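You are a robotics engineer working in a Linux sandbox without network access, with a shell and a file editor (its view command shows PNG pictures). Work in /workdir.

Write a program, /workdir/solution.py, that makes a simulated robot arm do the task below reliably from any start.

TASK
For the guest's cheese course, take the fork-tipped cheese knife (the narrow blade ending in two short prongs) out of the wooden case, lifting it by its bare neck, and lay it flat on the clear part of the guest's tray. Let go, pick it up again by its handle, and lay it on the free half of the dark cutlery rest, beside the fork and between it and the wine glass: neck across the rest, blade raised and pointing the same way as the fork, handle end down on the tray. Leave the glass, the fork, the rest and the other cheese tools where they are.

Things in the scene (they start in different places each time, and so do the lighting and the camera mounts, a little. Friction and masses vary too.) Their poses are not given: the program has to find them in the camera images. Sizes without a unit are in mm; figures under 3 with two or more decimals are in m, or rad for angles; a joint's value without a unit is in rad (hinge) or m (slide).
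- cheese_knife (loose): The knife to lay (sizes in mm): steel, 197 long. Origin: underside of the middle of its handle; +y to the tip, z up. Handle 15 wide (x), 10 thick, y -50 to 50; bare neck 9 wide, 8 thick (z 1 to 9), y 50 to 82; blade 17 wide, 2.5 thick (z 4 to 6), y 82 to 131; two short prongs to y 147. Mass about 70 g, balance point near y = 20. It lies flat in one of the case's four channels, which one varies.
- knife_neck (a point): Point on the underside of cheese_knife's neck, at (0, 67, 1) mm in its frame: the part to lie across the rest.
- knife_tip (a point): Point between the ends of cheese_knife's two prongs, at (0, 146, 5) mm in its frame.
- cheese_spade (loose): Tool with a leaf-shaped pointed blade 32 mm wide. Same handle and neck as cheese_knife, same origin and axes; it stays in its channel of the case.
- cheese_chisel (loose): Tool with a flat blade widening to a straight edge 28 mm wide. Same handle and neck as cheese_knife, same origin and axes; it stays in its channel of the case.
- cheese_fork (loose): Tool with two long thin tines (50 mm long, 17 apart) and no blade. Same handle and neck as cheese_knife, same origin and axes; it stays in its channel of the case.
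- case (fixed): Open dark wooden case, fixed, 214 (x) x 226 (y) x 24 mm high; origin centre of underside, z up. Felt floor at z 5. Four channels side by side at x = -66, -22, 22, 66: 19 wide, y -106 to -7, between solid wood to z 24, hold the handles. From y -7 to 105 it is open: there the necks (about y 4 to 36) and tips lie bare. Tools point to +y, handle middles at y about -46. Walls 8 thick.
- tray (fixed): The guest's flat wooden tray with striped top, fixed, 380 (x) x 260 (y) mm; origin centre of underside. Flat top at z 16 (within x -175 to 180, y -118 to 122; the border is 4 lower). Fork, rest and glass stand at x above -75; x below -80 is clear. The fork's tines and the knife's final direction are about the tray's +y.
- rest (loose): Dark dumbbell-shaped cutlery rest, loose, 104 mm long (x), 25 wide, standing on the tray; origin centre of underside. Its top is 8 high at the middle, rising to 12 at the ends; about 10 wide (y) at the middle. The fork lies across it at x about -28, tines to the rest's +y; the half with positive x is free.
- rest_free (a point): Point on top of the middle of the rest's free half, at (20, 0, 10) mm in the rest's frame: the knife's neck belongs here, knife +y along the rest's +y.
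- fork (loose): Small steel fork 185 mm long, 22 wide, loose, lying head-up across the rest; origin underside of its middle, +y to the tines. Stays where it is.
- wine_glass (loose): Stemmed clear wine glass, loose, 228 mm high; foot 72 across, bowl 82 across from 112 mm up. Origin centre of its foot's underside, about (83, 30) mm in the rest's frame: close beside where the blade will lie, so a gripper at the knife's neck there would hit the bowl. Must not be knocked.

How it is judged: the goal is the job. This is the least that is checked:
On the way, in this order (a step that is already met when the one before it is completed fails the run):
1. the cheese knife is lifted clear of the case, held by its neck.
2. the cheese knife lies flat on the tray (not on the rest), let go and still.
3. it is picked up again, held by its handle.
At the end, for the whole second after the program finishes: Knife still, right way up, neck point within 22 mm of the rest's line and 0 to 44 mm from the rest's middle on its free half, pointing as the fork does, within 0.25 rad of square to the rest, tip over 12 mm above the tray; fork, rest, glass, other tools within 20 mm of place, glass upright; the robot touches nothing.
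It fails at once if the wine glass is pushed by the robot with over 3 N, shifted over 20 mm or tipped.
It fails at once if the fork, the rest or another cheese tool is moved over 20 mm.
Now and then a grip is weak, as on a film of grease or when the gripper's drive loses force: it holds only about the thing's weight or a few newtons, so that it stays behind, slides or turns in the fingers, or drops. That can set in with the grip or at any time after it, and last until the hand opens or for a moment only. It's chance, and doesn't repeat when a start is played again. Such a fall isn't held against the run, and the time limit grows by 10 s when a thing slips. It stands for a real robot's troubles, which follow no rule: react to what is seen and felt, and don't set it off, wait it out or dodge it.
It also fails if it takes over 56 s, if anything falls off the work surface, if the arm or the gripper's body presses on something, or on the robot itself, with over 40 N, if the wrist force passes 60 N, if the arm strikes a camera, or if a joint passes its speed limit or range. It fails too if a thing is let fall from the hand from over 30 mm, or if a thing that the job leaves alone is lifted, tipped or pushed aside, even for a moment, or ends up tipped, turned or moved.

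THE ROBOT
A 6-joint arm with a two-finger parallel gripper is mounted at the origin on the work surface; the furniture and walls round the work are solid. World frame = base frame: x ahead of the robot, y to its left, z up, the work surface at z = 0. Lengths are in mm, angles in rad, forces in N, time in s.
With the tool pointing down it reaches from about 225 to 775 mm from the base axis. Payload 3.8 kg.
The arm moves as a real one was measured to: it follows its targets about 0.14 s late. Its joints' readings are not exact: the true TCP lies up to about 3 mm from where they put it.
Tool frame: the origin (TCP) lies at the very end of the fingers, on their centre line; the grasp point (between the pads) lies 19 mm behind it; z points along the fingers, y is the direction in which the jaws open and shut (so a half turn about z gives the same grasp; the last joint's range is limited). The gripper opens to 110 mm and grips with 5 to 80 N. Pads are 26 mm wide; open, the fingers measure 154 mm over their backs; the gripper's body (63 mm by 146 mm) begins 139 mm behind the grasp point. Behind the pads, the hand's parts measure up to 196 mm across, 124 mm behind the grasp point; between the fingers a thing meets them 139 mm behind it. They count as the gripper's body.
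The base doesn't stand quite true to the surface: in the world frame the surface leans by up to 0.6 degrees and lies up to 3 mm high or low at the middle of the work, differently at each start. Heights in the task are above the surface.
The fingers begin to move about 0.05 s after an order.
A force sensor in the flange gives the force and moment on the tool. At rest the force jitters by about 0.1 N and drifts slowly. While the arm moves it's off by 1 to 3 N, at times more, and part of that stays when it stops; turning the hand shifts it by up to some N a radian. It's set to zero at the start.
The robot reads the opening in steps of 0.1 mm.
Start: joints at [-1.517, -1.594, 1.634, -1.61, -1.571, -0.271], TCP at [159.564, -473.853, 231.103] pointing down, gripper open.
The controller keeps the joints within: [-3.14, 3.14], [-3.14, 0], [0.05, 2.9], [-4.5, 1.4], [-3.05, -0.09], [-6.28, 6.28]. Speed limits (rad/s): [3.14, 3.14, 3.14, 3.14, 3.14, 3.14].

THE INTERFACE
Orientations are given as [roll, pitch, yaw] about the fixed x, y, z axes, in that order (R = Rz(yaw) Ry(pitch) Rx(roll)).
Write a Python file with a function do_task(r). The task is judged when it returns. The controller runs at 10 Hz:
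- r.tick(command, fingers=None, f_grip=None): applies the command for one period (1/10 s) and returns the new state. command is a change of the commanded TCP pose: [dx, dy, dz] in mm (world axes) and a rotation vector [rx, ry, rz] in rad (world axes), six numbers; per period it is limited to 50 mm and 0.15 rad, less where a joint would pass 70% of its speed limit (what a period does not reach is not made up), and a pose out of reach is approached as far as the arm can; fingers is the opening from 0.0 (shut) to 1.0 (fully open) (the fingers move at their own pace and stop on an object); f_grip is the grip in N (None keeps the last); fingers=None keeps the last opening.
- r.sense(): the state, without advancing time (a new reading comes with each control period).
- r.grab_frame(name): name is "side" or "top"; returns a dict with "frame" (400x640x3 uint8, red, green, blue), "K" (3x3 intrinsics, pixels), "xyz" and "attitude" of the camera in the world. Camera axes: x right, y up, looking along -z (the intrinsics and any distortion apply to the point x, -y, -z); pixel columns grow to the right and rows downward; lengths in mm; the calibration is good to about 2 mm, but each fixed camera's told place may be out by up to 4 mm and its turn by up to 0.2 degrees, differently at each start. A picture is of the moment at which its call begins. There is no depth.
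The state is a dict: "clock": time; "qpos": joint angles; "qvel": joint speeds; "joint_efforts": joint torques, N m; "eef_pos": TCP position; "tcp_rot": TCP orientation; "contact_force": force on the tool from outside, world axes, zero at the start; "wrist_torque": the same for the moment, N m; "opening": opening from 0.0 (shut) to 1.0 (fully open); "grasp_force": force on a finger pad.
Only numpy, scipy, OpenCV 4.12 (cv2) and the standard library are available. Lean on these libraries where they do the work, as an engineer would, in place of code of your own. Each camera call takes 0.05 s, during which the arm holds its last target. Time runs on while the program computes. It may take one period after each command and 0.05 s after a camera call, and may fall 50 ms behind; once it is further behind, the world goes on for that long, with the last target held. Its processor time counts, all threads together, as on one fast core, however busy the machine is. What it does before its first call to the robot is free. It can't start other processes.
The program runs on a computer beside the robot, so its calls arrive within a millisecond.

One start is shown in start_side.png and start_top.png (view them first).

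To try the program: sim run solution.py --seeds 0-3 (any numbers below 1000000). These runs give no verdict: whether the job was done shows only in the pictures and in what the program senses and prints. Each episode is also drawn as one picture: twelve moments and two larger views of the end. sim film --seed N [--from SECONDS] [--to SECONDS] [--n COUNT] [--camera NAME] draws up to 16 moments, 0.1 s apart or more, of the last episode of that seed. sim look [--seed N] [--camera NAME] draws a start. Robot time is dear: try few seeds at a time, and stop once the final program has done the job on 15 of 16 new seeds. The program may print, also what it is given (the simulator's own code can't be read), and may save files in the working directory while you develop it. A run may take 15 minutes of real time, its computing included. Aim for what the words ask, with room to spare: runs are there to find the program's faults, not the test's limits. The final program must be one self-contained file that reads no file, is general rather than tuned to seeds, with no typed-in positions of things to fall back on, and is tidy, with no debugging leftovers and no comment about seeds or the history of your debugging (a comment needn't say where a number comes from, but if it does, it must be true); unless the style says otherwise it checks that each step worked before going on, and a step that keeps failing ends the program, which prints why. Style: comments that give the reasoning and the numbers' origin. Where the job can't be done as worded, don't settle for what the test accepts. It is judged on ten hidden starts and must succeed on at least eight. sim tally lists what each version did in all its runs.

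View /workdir/start_side.png

View /workdir/start_top.png

```bash
cd /workdir; ls -la; sim --help; sim run --help; sim look --help; sim film --help; python3 -V; nproc
```

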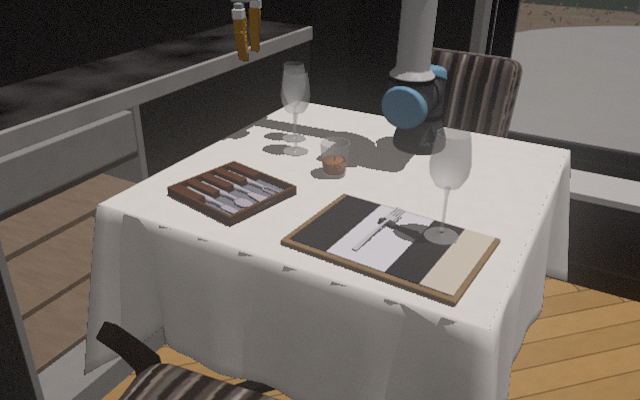

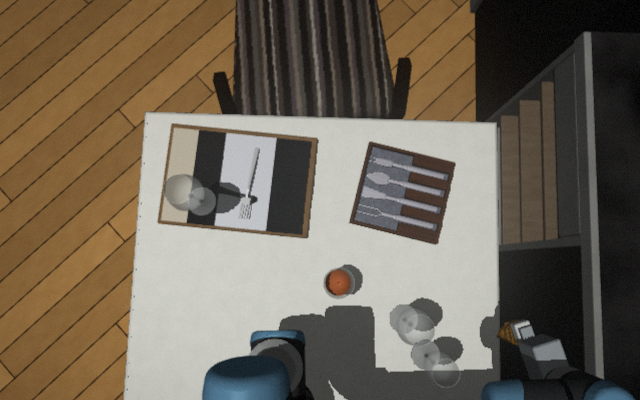

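```text
total 824
drwxr-xr-x  3 agent agent   4096 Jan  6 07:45 .
drwxr-xr-x 23 root  root    4096 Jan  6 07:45 ..
drwxr-xr-x  2 agent agent   4096 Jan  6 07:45 pics
-rw-r--r--  1 agent agent 425257 Jan  1  1970 start_side.png
-rw-r--r--  1 agent agent 403939 Jan  1  1970 start_top.png
usage: sim [-h] {run,look,film,tally} ...

positional arguments:
  {run,look,film,tally}

options:
  -h, --help            show this help message and exit
usage: sim run [-h] [--seeds SEEDS] [--film] program

positional arguments:
  program

options:
  -h, --help     show this help message and exit
  --seeds SEEDS
  --film
usage: sim look [-h] [--seed SEED] [--camera CAMERA]

options:
  -h, --help       show this help message and exit
  --seed SEED
  --camera CAMERA
usage: sim film [-h] [--seed SEED] [--from START] [--to STOP] [--n N]
                [--camera CAMERA]

options:
  -h, --help       show this help message and exit
  --seed SEED
  --from START
  --to STOP
  --n N
  --camera CAMERA
Python 3.13.15
4
```

```bash
cd /workdir; mkdir -p d; cat > probe.py <<'E'
import numpy as np, pickle, time, os, glob
def do_task(r):
    out={'s':r.sense()}
    for n in ('top','side'):
        out[n]=[r.grab_frame(n) for i in range(4)]
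    k=len(glob.glob('/workdir/d/p*.pkl'))
    f='/workdir/d/p%d_%d.pkl'%(k,os.getpid())
    pickle.dump(out,open(f,'wb'))
    print(f,out['s'])
    for n in ('top','side'):
        print({k:v for k,v in out[n][0].items() if k!='frame'})
E
sim run probe.py --seeds 0-7; ls d pics; sim tally
```

```text
seed 0: ran (1.7 s)
  peaks (forces smoothed over 0.04 s; joint_speed as a share of its limit): {'wrist_N': 0.03, 'joint_speed': 0.0}
  printed:
    /workdir/d/p2_866.pkl {'clock': 0.0, 'qpos': array([-1.517304, -1.594308,  1.633812, -1.610292, -1.5708  , -0.27132 ]), 'qvel': array([ 1.00759598e-03,  2.44247103e-05, -3.75558332e-04, -9.54342288e-04,
           -7.79437079e-05, -2.09203939e-04]), 'joint_efforts': array([-7.74349019e-02, -2.32253996e+01, -2.45860354e+01, -2.84655414e+00,
            6.97875868e-03,  6.55560565e-03]), 'eef_pos': array([ 159.56203372, -473.84628903,  231.1001624 ]), 'tcp_rot': array([-3.14159135e+00, -9.00661524e-06,  1.89560865e+00]), 'contact_force': array([0., 0., 0.]), 'wrist_torque': array([-7.08559746e-05, -9.96966200e-04,  6.03075223e-04]), 'grasp_force': 0.0, 'opening': 0.9999095022624434}
    {'K': array([[538.29169489,   0.        , 327.19599241],
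           [  0.        , 538.29169489, 191.95153961],
           [  0.        ,   0.        ,   1.        ]]), 'xyz': array([ 349.13467729,  -62.39598722, 1353.56064564]), 'attitude': array([ 0.13852378,  0.00334422, -1.56673861])}
    {'K': array([[582.70290952,   0.        , 310.22071708],
           [  0.        , 582.70290952, 199.93764303],
           [  0.        ,   0.        ,   1.        ]]), 'xyz': array([1542.27082038,  504.64621618,  627.88618668]), 'attitude': array([1.12278149, 0.00829238, 2.08897689])}
seed 1: ran (1.7 s)
  peaks (forces smoothed over 0.04 s; joint_speed as a share of its limit): {'wrist_N': 0.02, 'joint_speed': 0.0}
  printed:
    /workdir/d/p1_868.pkl {'clock': 0.0, 'qpos': array([-1.517304, -1.594296,  1.6338  , -1.610304, -1.5708  , -0.271296]), 'qvel': array([ 7.67032403e-05,  1.92481584e-04, -8.21917807e-04,  2.66566732e-04,
            1.00947913e-03,  8.20259039e-04]), 'joint_efforts': array([ 2.18452063e-01, -2.34892351e+01, -2.45577543e+01, -2.82895718e+00,
            4.69756790e-02,  1.51542407e-02]), 'eef_pos': array([ 159.56252531, -473.85547007,  231.10148226]), 'tcp_rot': array([-3.14158813e+00,  2.55450898e-06,  1.89558465e+00]), 'contact_force': array([0., 0., 0.]), 'wrist_torque': array([0.01155541, 0.00770316, 0.0043542 ]), 'grasp_force': 0.0, 'opening': 0.9999095022624434}
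    {'K': array([[538.29169489,   0.        , 327.19599241],
           [  0.        , 538.29169489, 191.95153961],
           [  0.        ,   0.        ,   1.        ]]), 'xyz': array([ 362.31601154,  -65.56943043, 1349.1068929 ]), 'attitude': array([ 0.10575662, -0.00649232, -1.59001793])}
    {'K': array([[582.70290952,   0.        , 310.22071708],
           [  0.        , 582.70290952, 199.93764303],
           [  0.        ,   0.        ,   1.        ]]), 'xyz': array([1564.99723918,  513.6841057 ,  636.04661001]), 'attitude': array([1.11424467, 0.00557696, 2.08946416])}
seed 2: ran (1.7 s)
  peaks (forces smoothed over 0.04 s; joint_speed as a share of its limit): {'wrist_N': 0.03, 'joint_speed': 0.0}
  printed:
    /workdir/d/p0_870.pkl {'clock': 0.0, 'qpos': array([-1.517292, -1.594296,  1.633812, -1.610304, -1.5708  , -0.271284]), 'qvel': array([-0.0003358 , -0.00048869,  0.00087115,  0.00016032,  0.00060241,
           -0.0004996 ]), 'joint_efforts': array([-1.46046266e-01, -2.32064307e+01, -2.45912271e+01, -2.85008851e+00,
            3.19851902e-03, -1.17139127e-02]), 'eef_pos': array([ 159.56798259, -473.84928001,  231.09558194]), 'tcp_rot': array([-3.14159135e+00, -9.00656817e-06,  1.89558465e+00]), 'contact_force': array([0., 0., 0.]), 'wrist_torque': array([-0.00017739,  0.00167875,  0.00126593]), 'grasp_force': 0.0, 'opening': 0.9999095022624434}
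    {'K': array([[538.29169489,   0.        , 327.19599241],
           [  0.        , 538.29169489, 191.95153961],
           [  0.        ,   0.        ,   1.        ]]), 'xyz': array([ 333.25107778,  -82.40941229, 1373.55827754]), 'attitude': array([ 0.13526415,  0.0131902 , -1.59968842])}
    {'K': array([[582.70290952,   0.        , 310.22071708],
           [  0.        , 582.70290952, 199.93764303],
           [  0.        ,   0.        ,   1.        ]]), 'xyz': array([1563.08553691,  502.59076004,  645.10400688]), 'attitude': array([1.1057204 , 0.01143022, 2.06839508])}
seed 3: ran (1.7 s)
  peaks (forces smoothed over 0.04 s; joint_speed as a share of its limit): {'wrist_N': 0.03, 'joint_speed': 0.0}
  printed:
    /workdir/d/p3_872.pkl {'clock': 0.0, 'qpos': array([-1.517292, -1.594296,  1.6338  , -1.610304, -1.570788, -0.271296]), 'qvel': array([-0.0002494 ,  0.00049848, -0.00046771,  0.00096833, -0.00067457,
           -0.00050929]), 'joint_efforts': array([-2.71069957e-01, -2.34238074e+01, -2.45778440e+01, -2.81960894e+00,
           -9.97413405e-03, -2.30146370e-03]), 'eef_pos': array([ 159.5723013 , -473.85333626,  231.10148227]), 'tcp_rot': array([3.14158562e+00, 5.77027209e-06, 1.89559665e+00]), 'contact_force': array([0., 0., 0.]), 'wrist_torque': array([-0.00909693,  0.00142483,  0.00693482]), 'grasp_force': 0.0, 'opening': 0.9999095022624434}
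    {'K': array([[538.29169489,   0.        , 327.19599241],
           [  0.        , 538.29169489, 191.95153961],
           [  0.        ,   0.        ,   1.        ]]), 'xyz': array([ 337.57376379,  -77.36454939, 1365.73232809]), 'attitude': array([ 0.13122225,  0.00827377, -1.58323776])}
    {'K': array([[582.70290952,   0.        , 310.22071708],
           [  0.        , 582.70290952, 199.93764303],
           [  0.        ,   0.        ,   1.        ]]), 'xyz': array([1535.46518266,  501.85469345,  645.61935673]), 'attitude': array([ 1.08764574, -0.01883615,  2.08887173])}
seed 4: ran (1.7 s)
  peaks (forces smoothed over 0.04 s; joint_speed as a share of its limit): {'wrist_N': 0.04, 'joint_speed': 0.0}
  printed:
    /workdir/d/p4_907.pkl {'clock': 0.0, 'qpos': array([-1.517292, -1.594296,  1.6338  , -1.610292, -1.5708  , -0.271296]), 'qvel': array([-3.11704719e-04,  1.20663979e-05, -4.72425697e-04,  9.49770472e-05,
           -6.68321824e-04,  1.03086655e-04]), 'joint_efforts': array([ 1.81524235e-01, -2.35744840e+01, -2.45660778e+01, -2.82207597e+00,
            1.02360355e-02, -8.88887524e-03]), 'eef_pos': array([ 159.56799253, -473.84946555,  231.10028227]), 'tcp_rot': array([-3.14159135e+00, -9.00658386e-06,  1.89559665e+00]), 'contact_force': array([0., 0., 0.]), 'wrist_torque': array([ 0.00161373, -0.0030182 ,  0.0141237 ]), 'grasp_force': 0.0, 'opening': 0.9999095022624434}
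    {'K': array([[538.29169489,   0.        , 327.19599241],
           [  0.        , 538.29169489, 191.95153961],
           [  0.        ,   0.        ,   1.        ]]), 'xyz': array([ 360.84302523,  -65.43434847, 1349.29106223]), 'attitude': array([ 0.13493726, -0.00664091, -1.60216956])}
    {'K': array([[582.70290952,   0.        , 310.22071708],
           [  0.        , 582.70290952, 199.93764303],
           [  0.        ,   0.        ,   1.        ]]), 'xyz': array([1552.58787832,  516.42916196,  641.5385473 ]), 'attitude': array([ 1.11949721, -0.0266049 ,  2.12172841])}
seed 5: ran (1.7 s)
  peaks (forces smoothed over 0.04 s; joint_speed as a share of its limit): {'wrist_N': 0.03, 'joint_speed': 0.0}
  printed:
    /workdir/d/p5_910.pkl {'clock': 0.0, 'qpos': array([-1.517292, -1.594308,  1.6338  , -1.610316, -1.570788, -0.271308]), 'qvel': array([ 4.43020512e-04,  9.27673913e-04, -4.34074486e-04, -5.71749343e-04,
            5.61777176e-04, -4.76358300e-05]), 'joint_efforts': array([-1.32757543e-01, -2.31735716e+01, -2.46165981e+01, -2.84064046e+00,
           -1.09265721e-02,  7.58323146e-03]), 'eef_pos': array([ 159.57247662, -473.85660989,  231.10846286]), 'tcp_rot': array([3.14159205e+00, 2.88924650e-05, 1.89560865e+00]), 'contact_force': array([0., 0., 0.]), 'wrist_torque': array([-0.01359252, -0.00478064, -0.00115963]), 'grasp_force': 0.0, 'opening': 0.9999095022624434}
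    {'K': array([[538.29169489,   0.        , 327.19599241],
           [  0.        , 538.29169489, 191.95153961],
           [  0.        ,   0.        ,   1.        ]]), 'xyz': array([ 326.97779253,  -79.07344521, 1373.94006002]), 'attitude': array([ 0.14554032,  0.00729915, -1.58919058])}
    {'K': array([[582.70290952,   0.        , 310.22071708],
           [  0.        , 582.70290952, 199.93764303],
           [  0.        ,   0.        ,   1.        ]]), 'xyz': array([1571.86221284,  497.906514  ,  633.75563884]), 'attitude': array([1.11250143, 0.01005302, 2.05060352])}
seed 6: ran (1.7 s)
  peaks (forces smoothed over 0.04 s; joint_speed as a share of its limit): {'wrist_N': 0.02, 'joint_speed': 0.0}
  printed:
    /workdir/d/p6_913.pkl {'clock': 0.0, 'qpos': array([-1.517304, -1.594308,  1.6338  , -1.610304, -1.570812, -0.271296]), 'qvel': array([-0.00035043,  0.00080962, -0.00032267, -0.00031592, -0.00055048,
            0.00047505]), 'joint_efforts': array([ 1.40083428e-01, -2.34231584e+01, -2.45753313e+01, -2.81583052e+00,
            4.27488956e-02,  7.23863281e-03]), 'eef_pos': array([ 159.55839187, -473.85487297,  231.1072628 ]), 'tcp_rot': array([-3.14157335e+00,  1.08998387e-05,  1.89558465e+00]), 'contact_force': array([0., 0., 0.]), 'wrist_torque': array([ 0.00168121, -0.00909633,  0.00627226]), 'grasp_force': 0.0, 'opening': 0.9999095022624434}
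    {'K': array([[538.29169489,   0.        , 327.19599241],
           [  0.        , 538.29169489, 191.95153961],
           [  0.        ,   0.        ,   1.        ]]), 'xyz': array([ 345.1951181 ,  -88.88031288, 1377.91412322]), 'attitude': array([ 0.1236903 ,  0.00460761, -1.54786237])}
    {'K': array([[582.70290952,   0.        , 310.22071708],
           [  0.        , 582.70290952, 199.93764303],
           [  0.        ,   0.        ,   1.        ]]), 'xyz': array([1550.42052836,  500.07654003,  640.90113218]), 'attitude': array([ 1.09954984, -0.00625779,  2.06749861])}
seed 7: ran (1.7 s)
  peaks (forces smoothed over 0.04 s; joint_speed as a share of its limit): {'wrist_N': 0.03, 'joint_speed': 0.0}
  printed:
    /workdir/d/p7_916.pkl {'clock': 0.0, 'qpos': array([-1.517304, -1.594296,  1.6338  , -1.610316, -1.5708  , -0.271308]), 'qvel': array([-9.44642283e-05,  3.59986778e-05, -9.26684376e-06,  2.56422740e-05,
            6.69087854e-04, -2.06367686e-05]), 'joint_efforts': array([-2.35796511e-01, -2.31587986e+01, -2.46079617e+01, -2.81524285e+00,
           -1.72245376e-02, -2.27616910e-02]), 'eef_pos': array([ 159.56274428, -473.8595598 ,  231.1026823 ]), 'tcp_rot': array([-3.14158491e+00,  1.41155089e-05,  1.89559665e+00]), 'contact_force': array([0., 0., 0.]), 'wrist_torque': array([ 0.01071934, -0.00373631, -0.00989721]), 'grasp_force': 0.0, 'opening': 0.9999095022624434}
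    {'K': array([[538.29169489,   0.        , 327.19599241],
           [  0.        , 538.29169489, 191.95153961],
           [  0.        ,   0.        ,   1.        ]]), 'xyz': array([ 346.67273609,  -67.24319146, 1344.77408107]), 'attitude': array([ 0.12437817, -0.01730932, -1.58745922])}
    {'K': array([[582.70290952,   0.        , 310.22071708],
           [  0.        , 582.70290952, 199.93764303],
           [  0.        ,   0.        ,   1.        ]]), 'xyz': array([1541.5409969 ,  482.95980266,  625.92058788]), 'attitude': array([ 1.11815296, -0.02385156,  2.08595866])}
8 run
d:
p0_870.pkl
p1_868.pkl
p2_866.pkl
p3_872.pkl
p4_907.pkl
p5_910.pkl
p6_913.pkl
p7_916.pkl

pics:
version 1, probe.py: 8 runs, on seeds 0-7; peak wrist force 0 N, highest fall 0 mm, largest shift of a thing to be left alone 0 mm
The program as it stands hasn't run.
```

```bash
cd /workdir; mv d/p2_866.pkl d/s0.pkl; mv d/p1_868.pkl d/s1.pkl; mv d/p0_870.pkl d/s2.pkl; for i in 3 4 5 6 7; do mv d/p${i}_*.pkl d/s$i.pkl; done
cat > v.py <<'E'
import numpy as np, pickle, cv2
from scipy.spatial.transform import Rotation as R
def load(i): return pickle.load(open(f'd/s{i}.pkl','rb'))
def proj(c,P):
    q=(P-c['xyz'])@R.from_euler('xyz',c['attitude']).as_matrix()
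    K=c['K']
    return np.stack([K[0,0]*q[...,0]/-q[...,2]+K[0,2],K[1,1]*-q[...,1]/-q[...,2]+K[1,2]],-1)
def ortho(c,img,x0,x1,y0,y1,z,s):
    X,Y=np.meshgrid(np.arange(x1,x0,-s),np.arange(y1,y0,-s),indexing='ij')
    uv=proj(c,np.stack([X,Y,0*X+z],-1)).astype(np.float32)
    return cv2.remap(img,uv[...,0],uv[...,1],cv2.INTER_CUBIC)
if __name__=='__main__':
  for n in('top','side'):
    ims=[load(i)[n][0]['frame'] for i in range(8)]
    cv2.imwrite(f'{n}s.png',np.vstack([np.hstack(ims[i:i+2]) for i in range(0,8,2)])[...,::-1])
  d=load(0)
  o=[]
  for n in('top','side'):
    f=np.array([x['frame'] for x in d[n]]).astype(np.float32); print(f.std(0,ddof=1).mean())
    o.append(ortho(d[n][0],f.mean(0),300,760,-500,450,12,.6))
  cv2.imwrite('o.png',np.vstack(o)[...,::-1])
E
python3 v.py
```

View /workdir/tops.png

View /workdir/sides.png

View /workdir/o.png

```text
1.8891867
2.475044
[ WARN:0@0.531] global loadsave.cpp:1063 imwrite_ Unsupported depth image for selected encoder is fallbacked to CV_8U.
```

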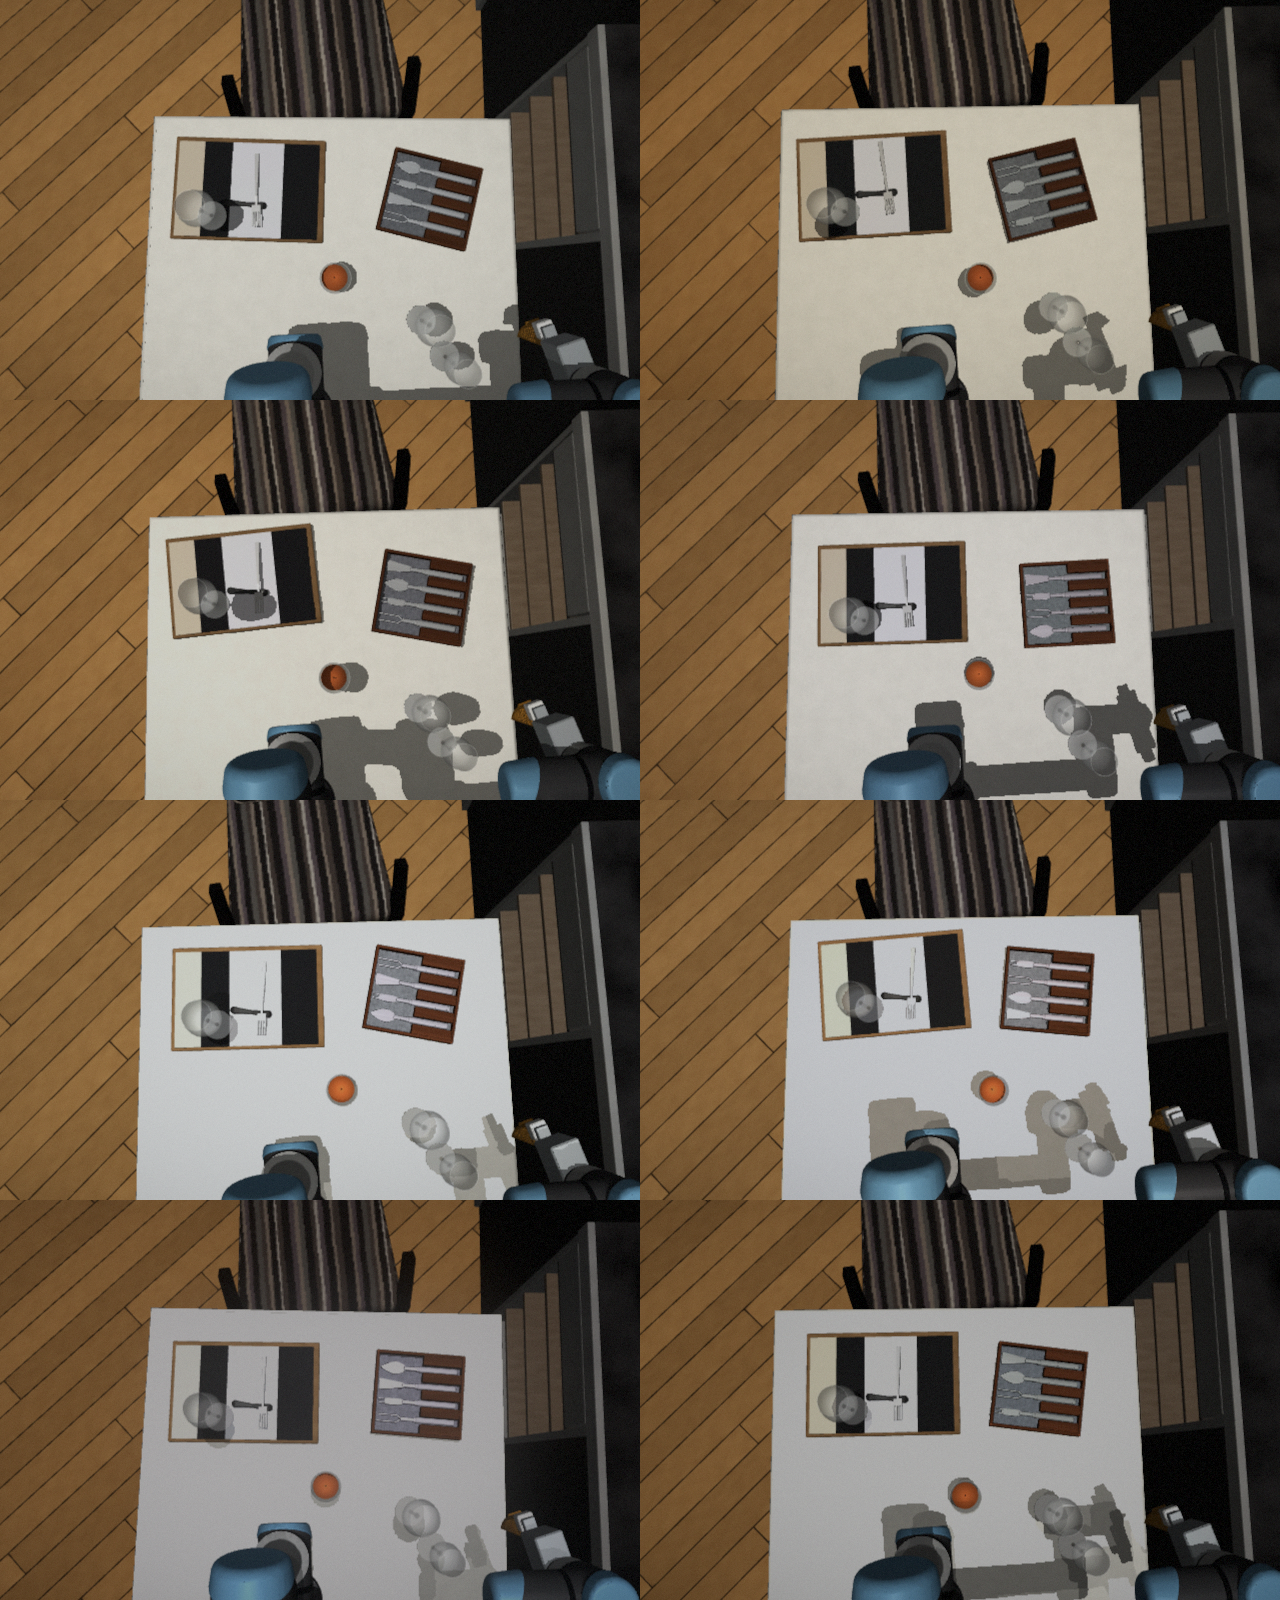

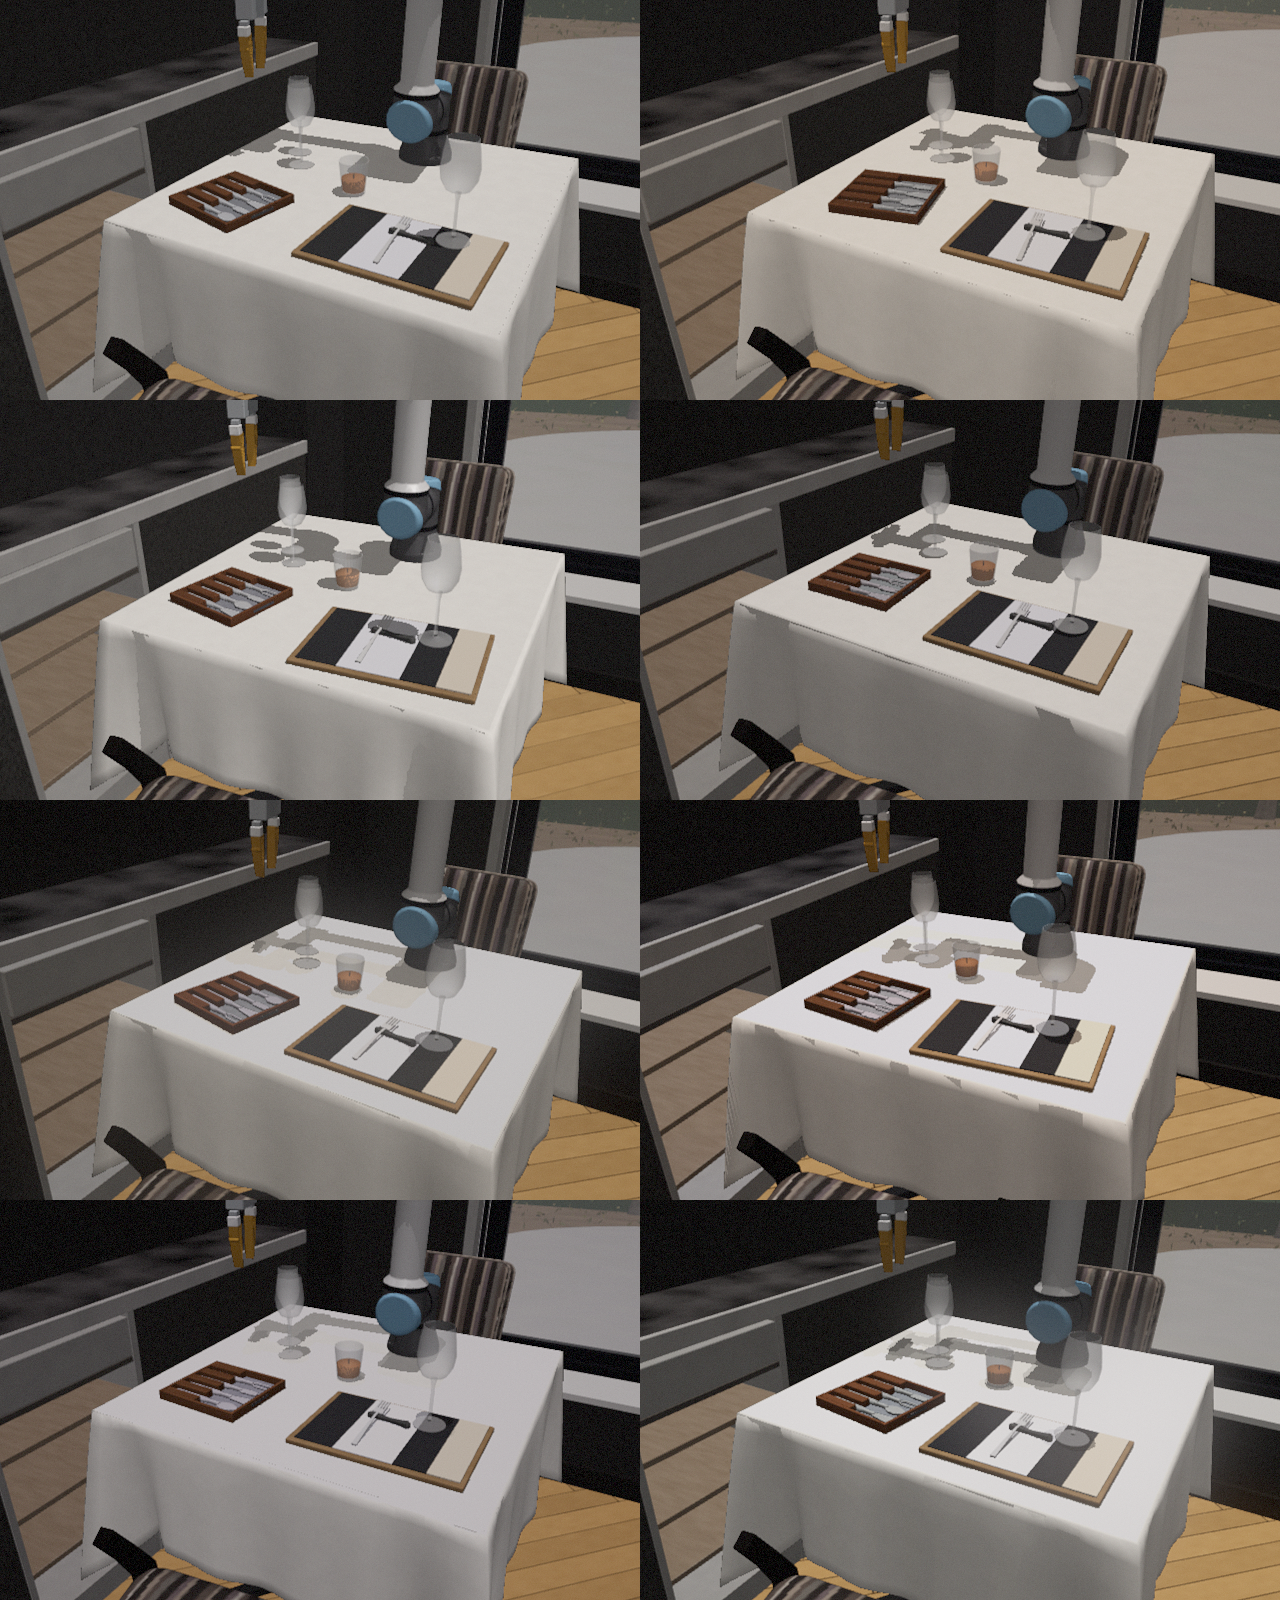

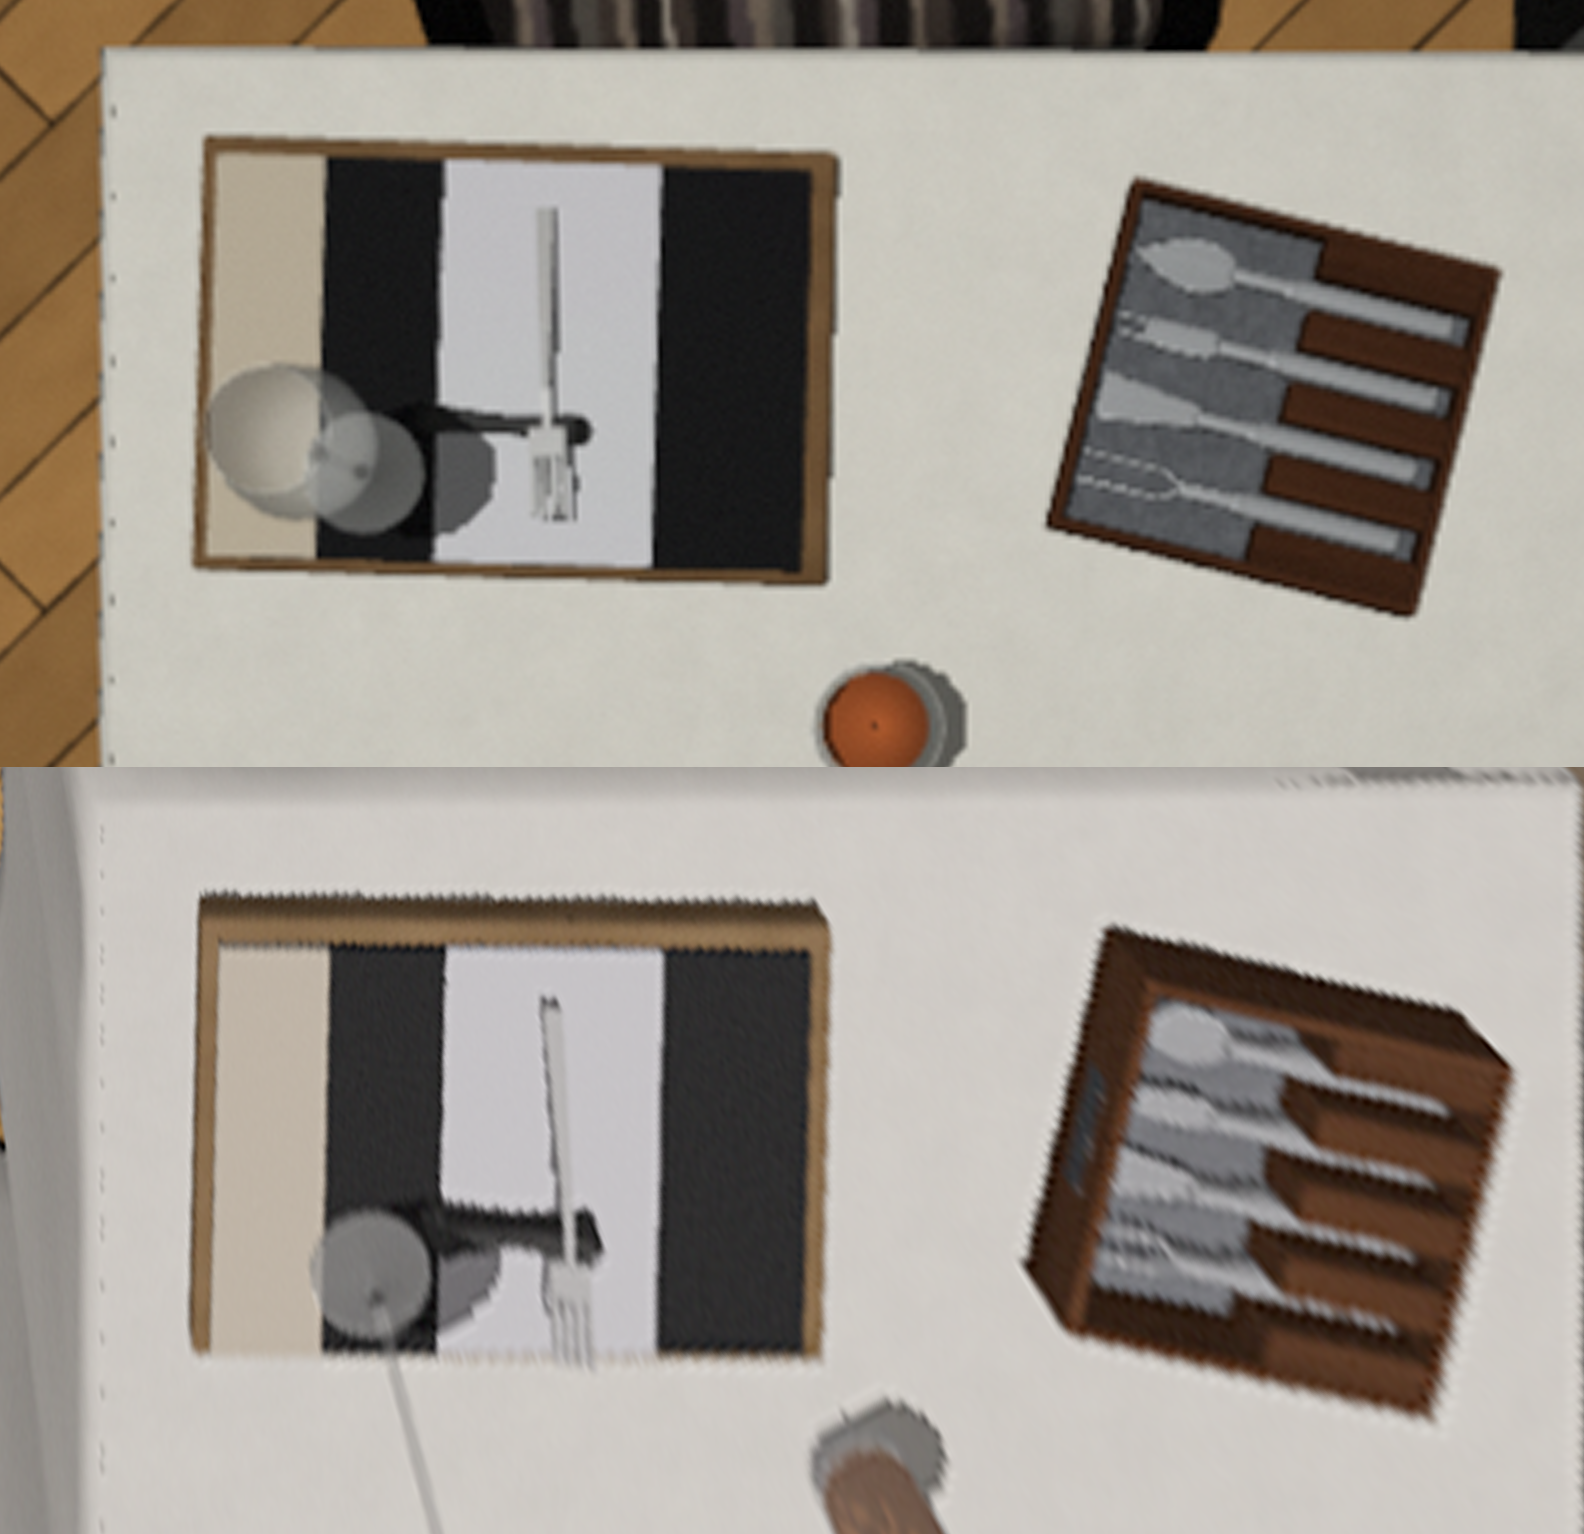

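```bash
cd /workdir; cat > v2.py <<'E'
from v import *
def patch(c,img,pose,xr,yr,z,s):
    X,Y=np.meshgrid(np.arange(xr[0],xr[1],s),np.arange(yr[1],yr[0],-s))
    co,si=np.cos(pose[2]),np.sin(pose[2])
    uv=proj(c,np.stack([pose[0]+co*X-si*Y,pose[1]+si*X+co*Y,0*X+z],-1)).astype(np.float32)
    return cv2.remap(img,uv[...,0],uv[...,1],cv2.INTER_CUBIC)
A=[];B=[]
for i in range(8):
    d=load(i);c=d['top'][0];f=np.mean([x['frame'] for x in d['top']],0).astype(np.float32)
    o=ortho(c,f,200,780,-520,450,16,2)
    g=o.mean(2); cl=np.median(g)
    m=((g<.5*cl)|((o[...,0]-o[...,2])>.25*o[...,0])).astype(np.uint8)
    n,l,st,_=cv2.connectedComponentsWithStats(m)
    for k in range(1,n):
        if st[k,4]<3000: continue
        p=np.argwhere(l==k); P=np.c_[780-2*p[:,0],450-2*p[:,1]].astype(np.float32)
        (x,y),(w,h),a=cv2.minAreaRect(P)
        a=np.radians((a+45)%90-45)
        if 200<w<250 and 200<h<250: print(i,'case',x,y,w,h,a);A.append(patch(c,f,(x,y,a),(-120,120),(-125,125),12,.5))
        if 250<min(w,h)<290 and 370<max(w,h)<410: print(i,'tray',x,y,w,h,a);B.append(patch(c,f,(x,y,a+np.pi/2),(-200,200),(-140,140),16,.6))
cv2.imwrite('a.png',np.clip(np.vstack([np.hstack(A[i:i+4]) for i in (0,4)])[...,::-1]*1.3,0,255).astype(np.uint8))
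cv2.imwrite('b.png',np.clip(np.vstack([np.hstack(B[i:i+2]) for i in (0,2,4,6)])[...,::-1]*1.2,0,255).astype(np.uint8))
E
python3 v2.py
```

View /workdir/a.png

View /workdir/b.png

```text
0 tray 543.132080078125 140.15042114257812 379.6187744140625 258.5816650390625 -0.025635455495048243
0 case 520.3529052734375 -312.5882873535156 227.9834747314453 216.34178161621094 -0.24497859603809996
1 tray 525.4471435546875 157.71510314941406 258.45147705078125 377.5563659667969 0.043450892150161076
1 case 507.27862548828125 -261.09796142578125 215.4596710205078 232.04046630859375 0.22849664159149263
2 tray 555.6859130859375 144.22589111328125 260.0505065917969 383.1742248535156 0.08157954008558287
2 case 497.9761962890625 -312.36346435546875 232.48281860351562 215.38394165039062 -0.20749620159188872
3 tray 516.4349365234375 123.08062744140625 257.157470703125 376.1196594238281 0.01817981534888452
3 case 485.2754821777344 -317.3358459472656 213.5373992919922 228.30606079101562 0.043450892150161076
4 tray 535.367919921875 119.8727035522461 376.7801513671875 257.032470703125 -0.006249773288143452
4 case 531.3272705078125 -295.611328125 227.65826416015625 215.55946350097656 -0.21293837127946566
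5 tray 550.8324584960938 116.34516906738281 257.62933349609375 376.1844177246094 0.07130746144503823
5 case 526.1342163085938 -275.79266357421875 227.4889373779297 214.8997344970703 -0.11065713961193693
6 tray 511.34490966796875 133.23519897460938 257.98565673828125 377.1159362792969 0.01052592678640232
6 case 513.8892211914062 -309.8095397949219 227.94053649902344 215.3518524169922 -0.061148175999036866
7 tray 537.0 116.9999771118164 257.99993896484375 377.99993896484375 0.0
7 case 519.5602416992188 -270.4540710449219 228.24966430664062 216.1970672607422 -0.13432132326810853
```

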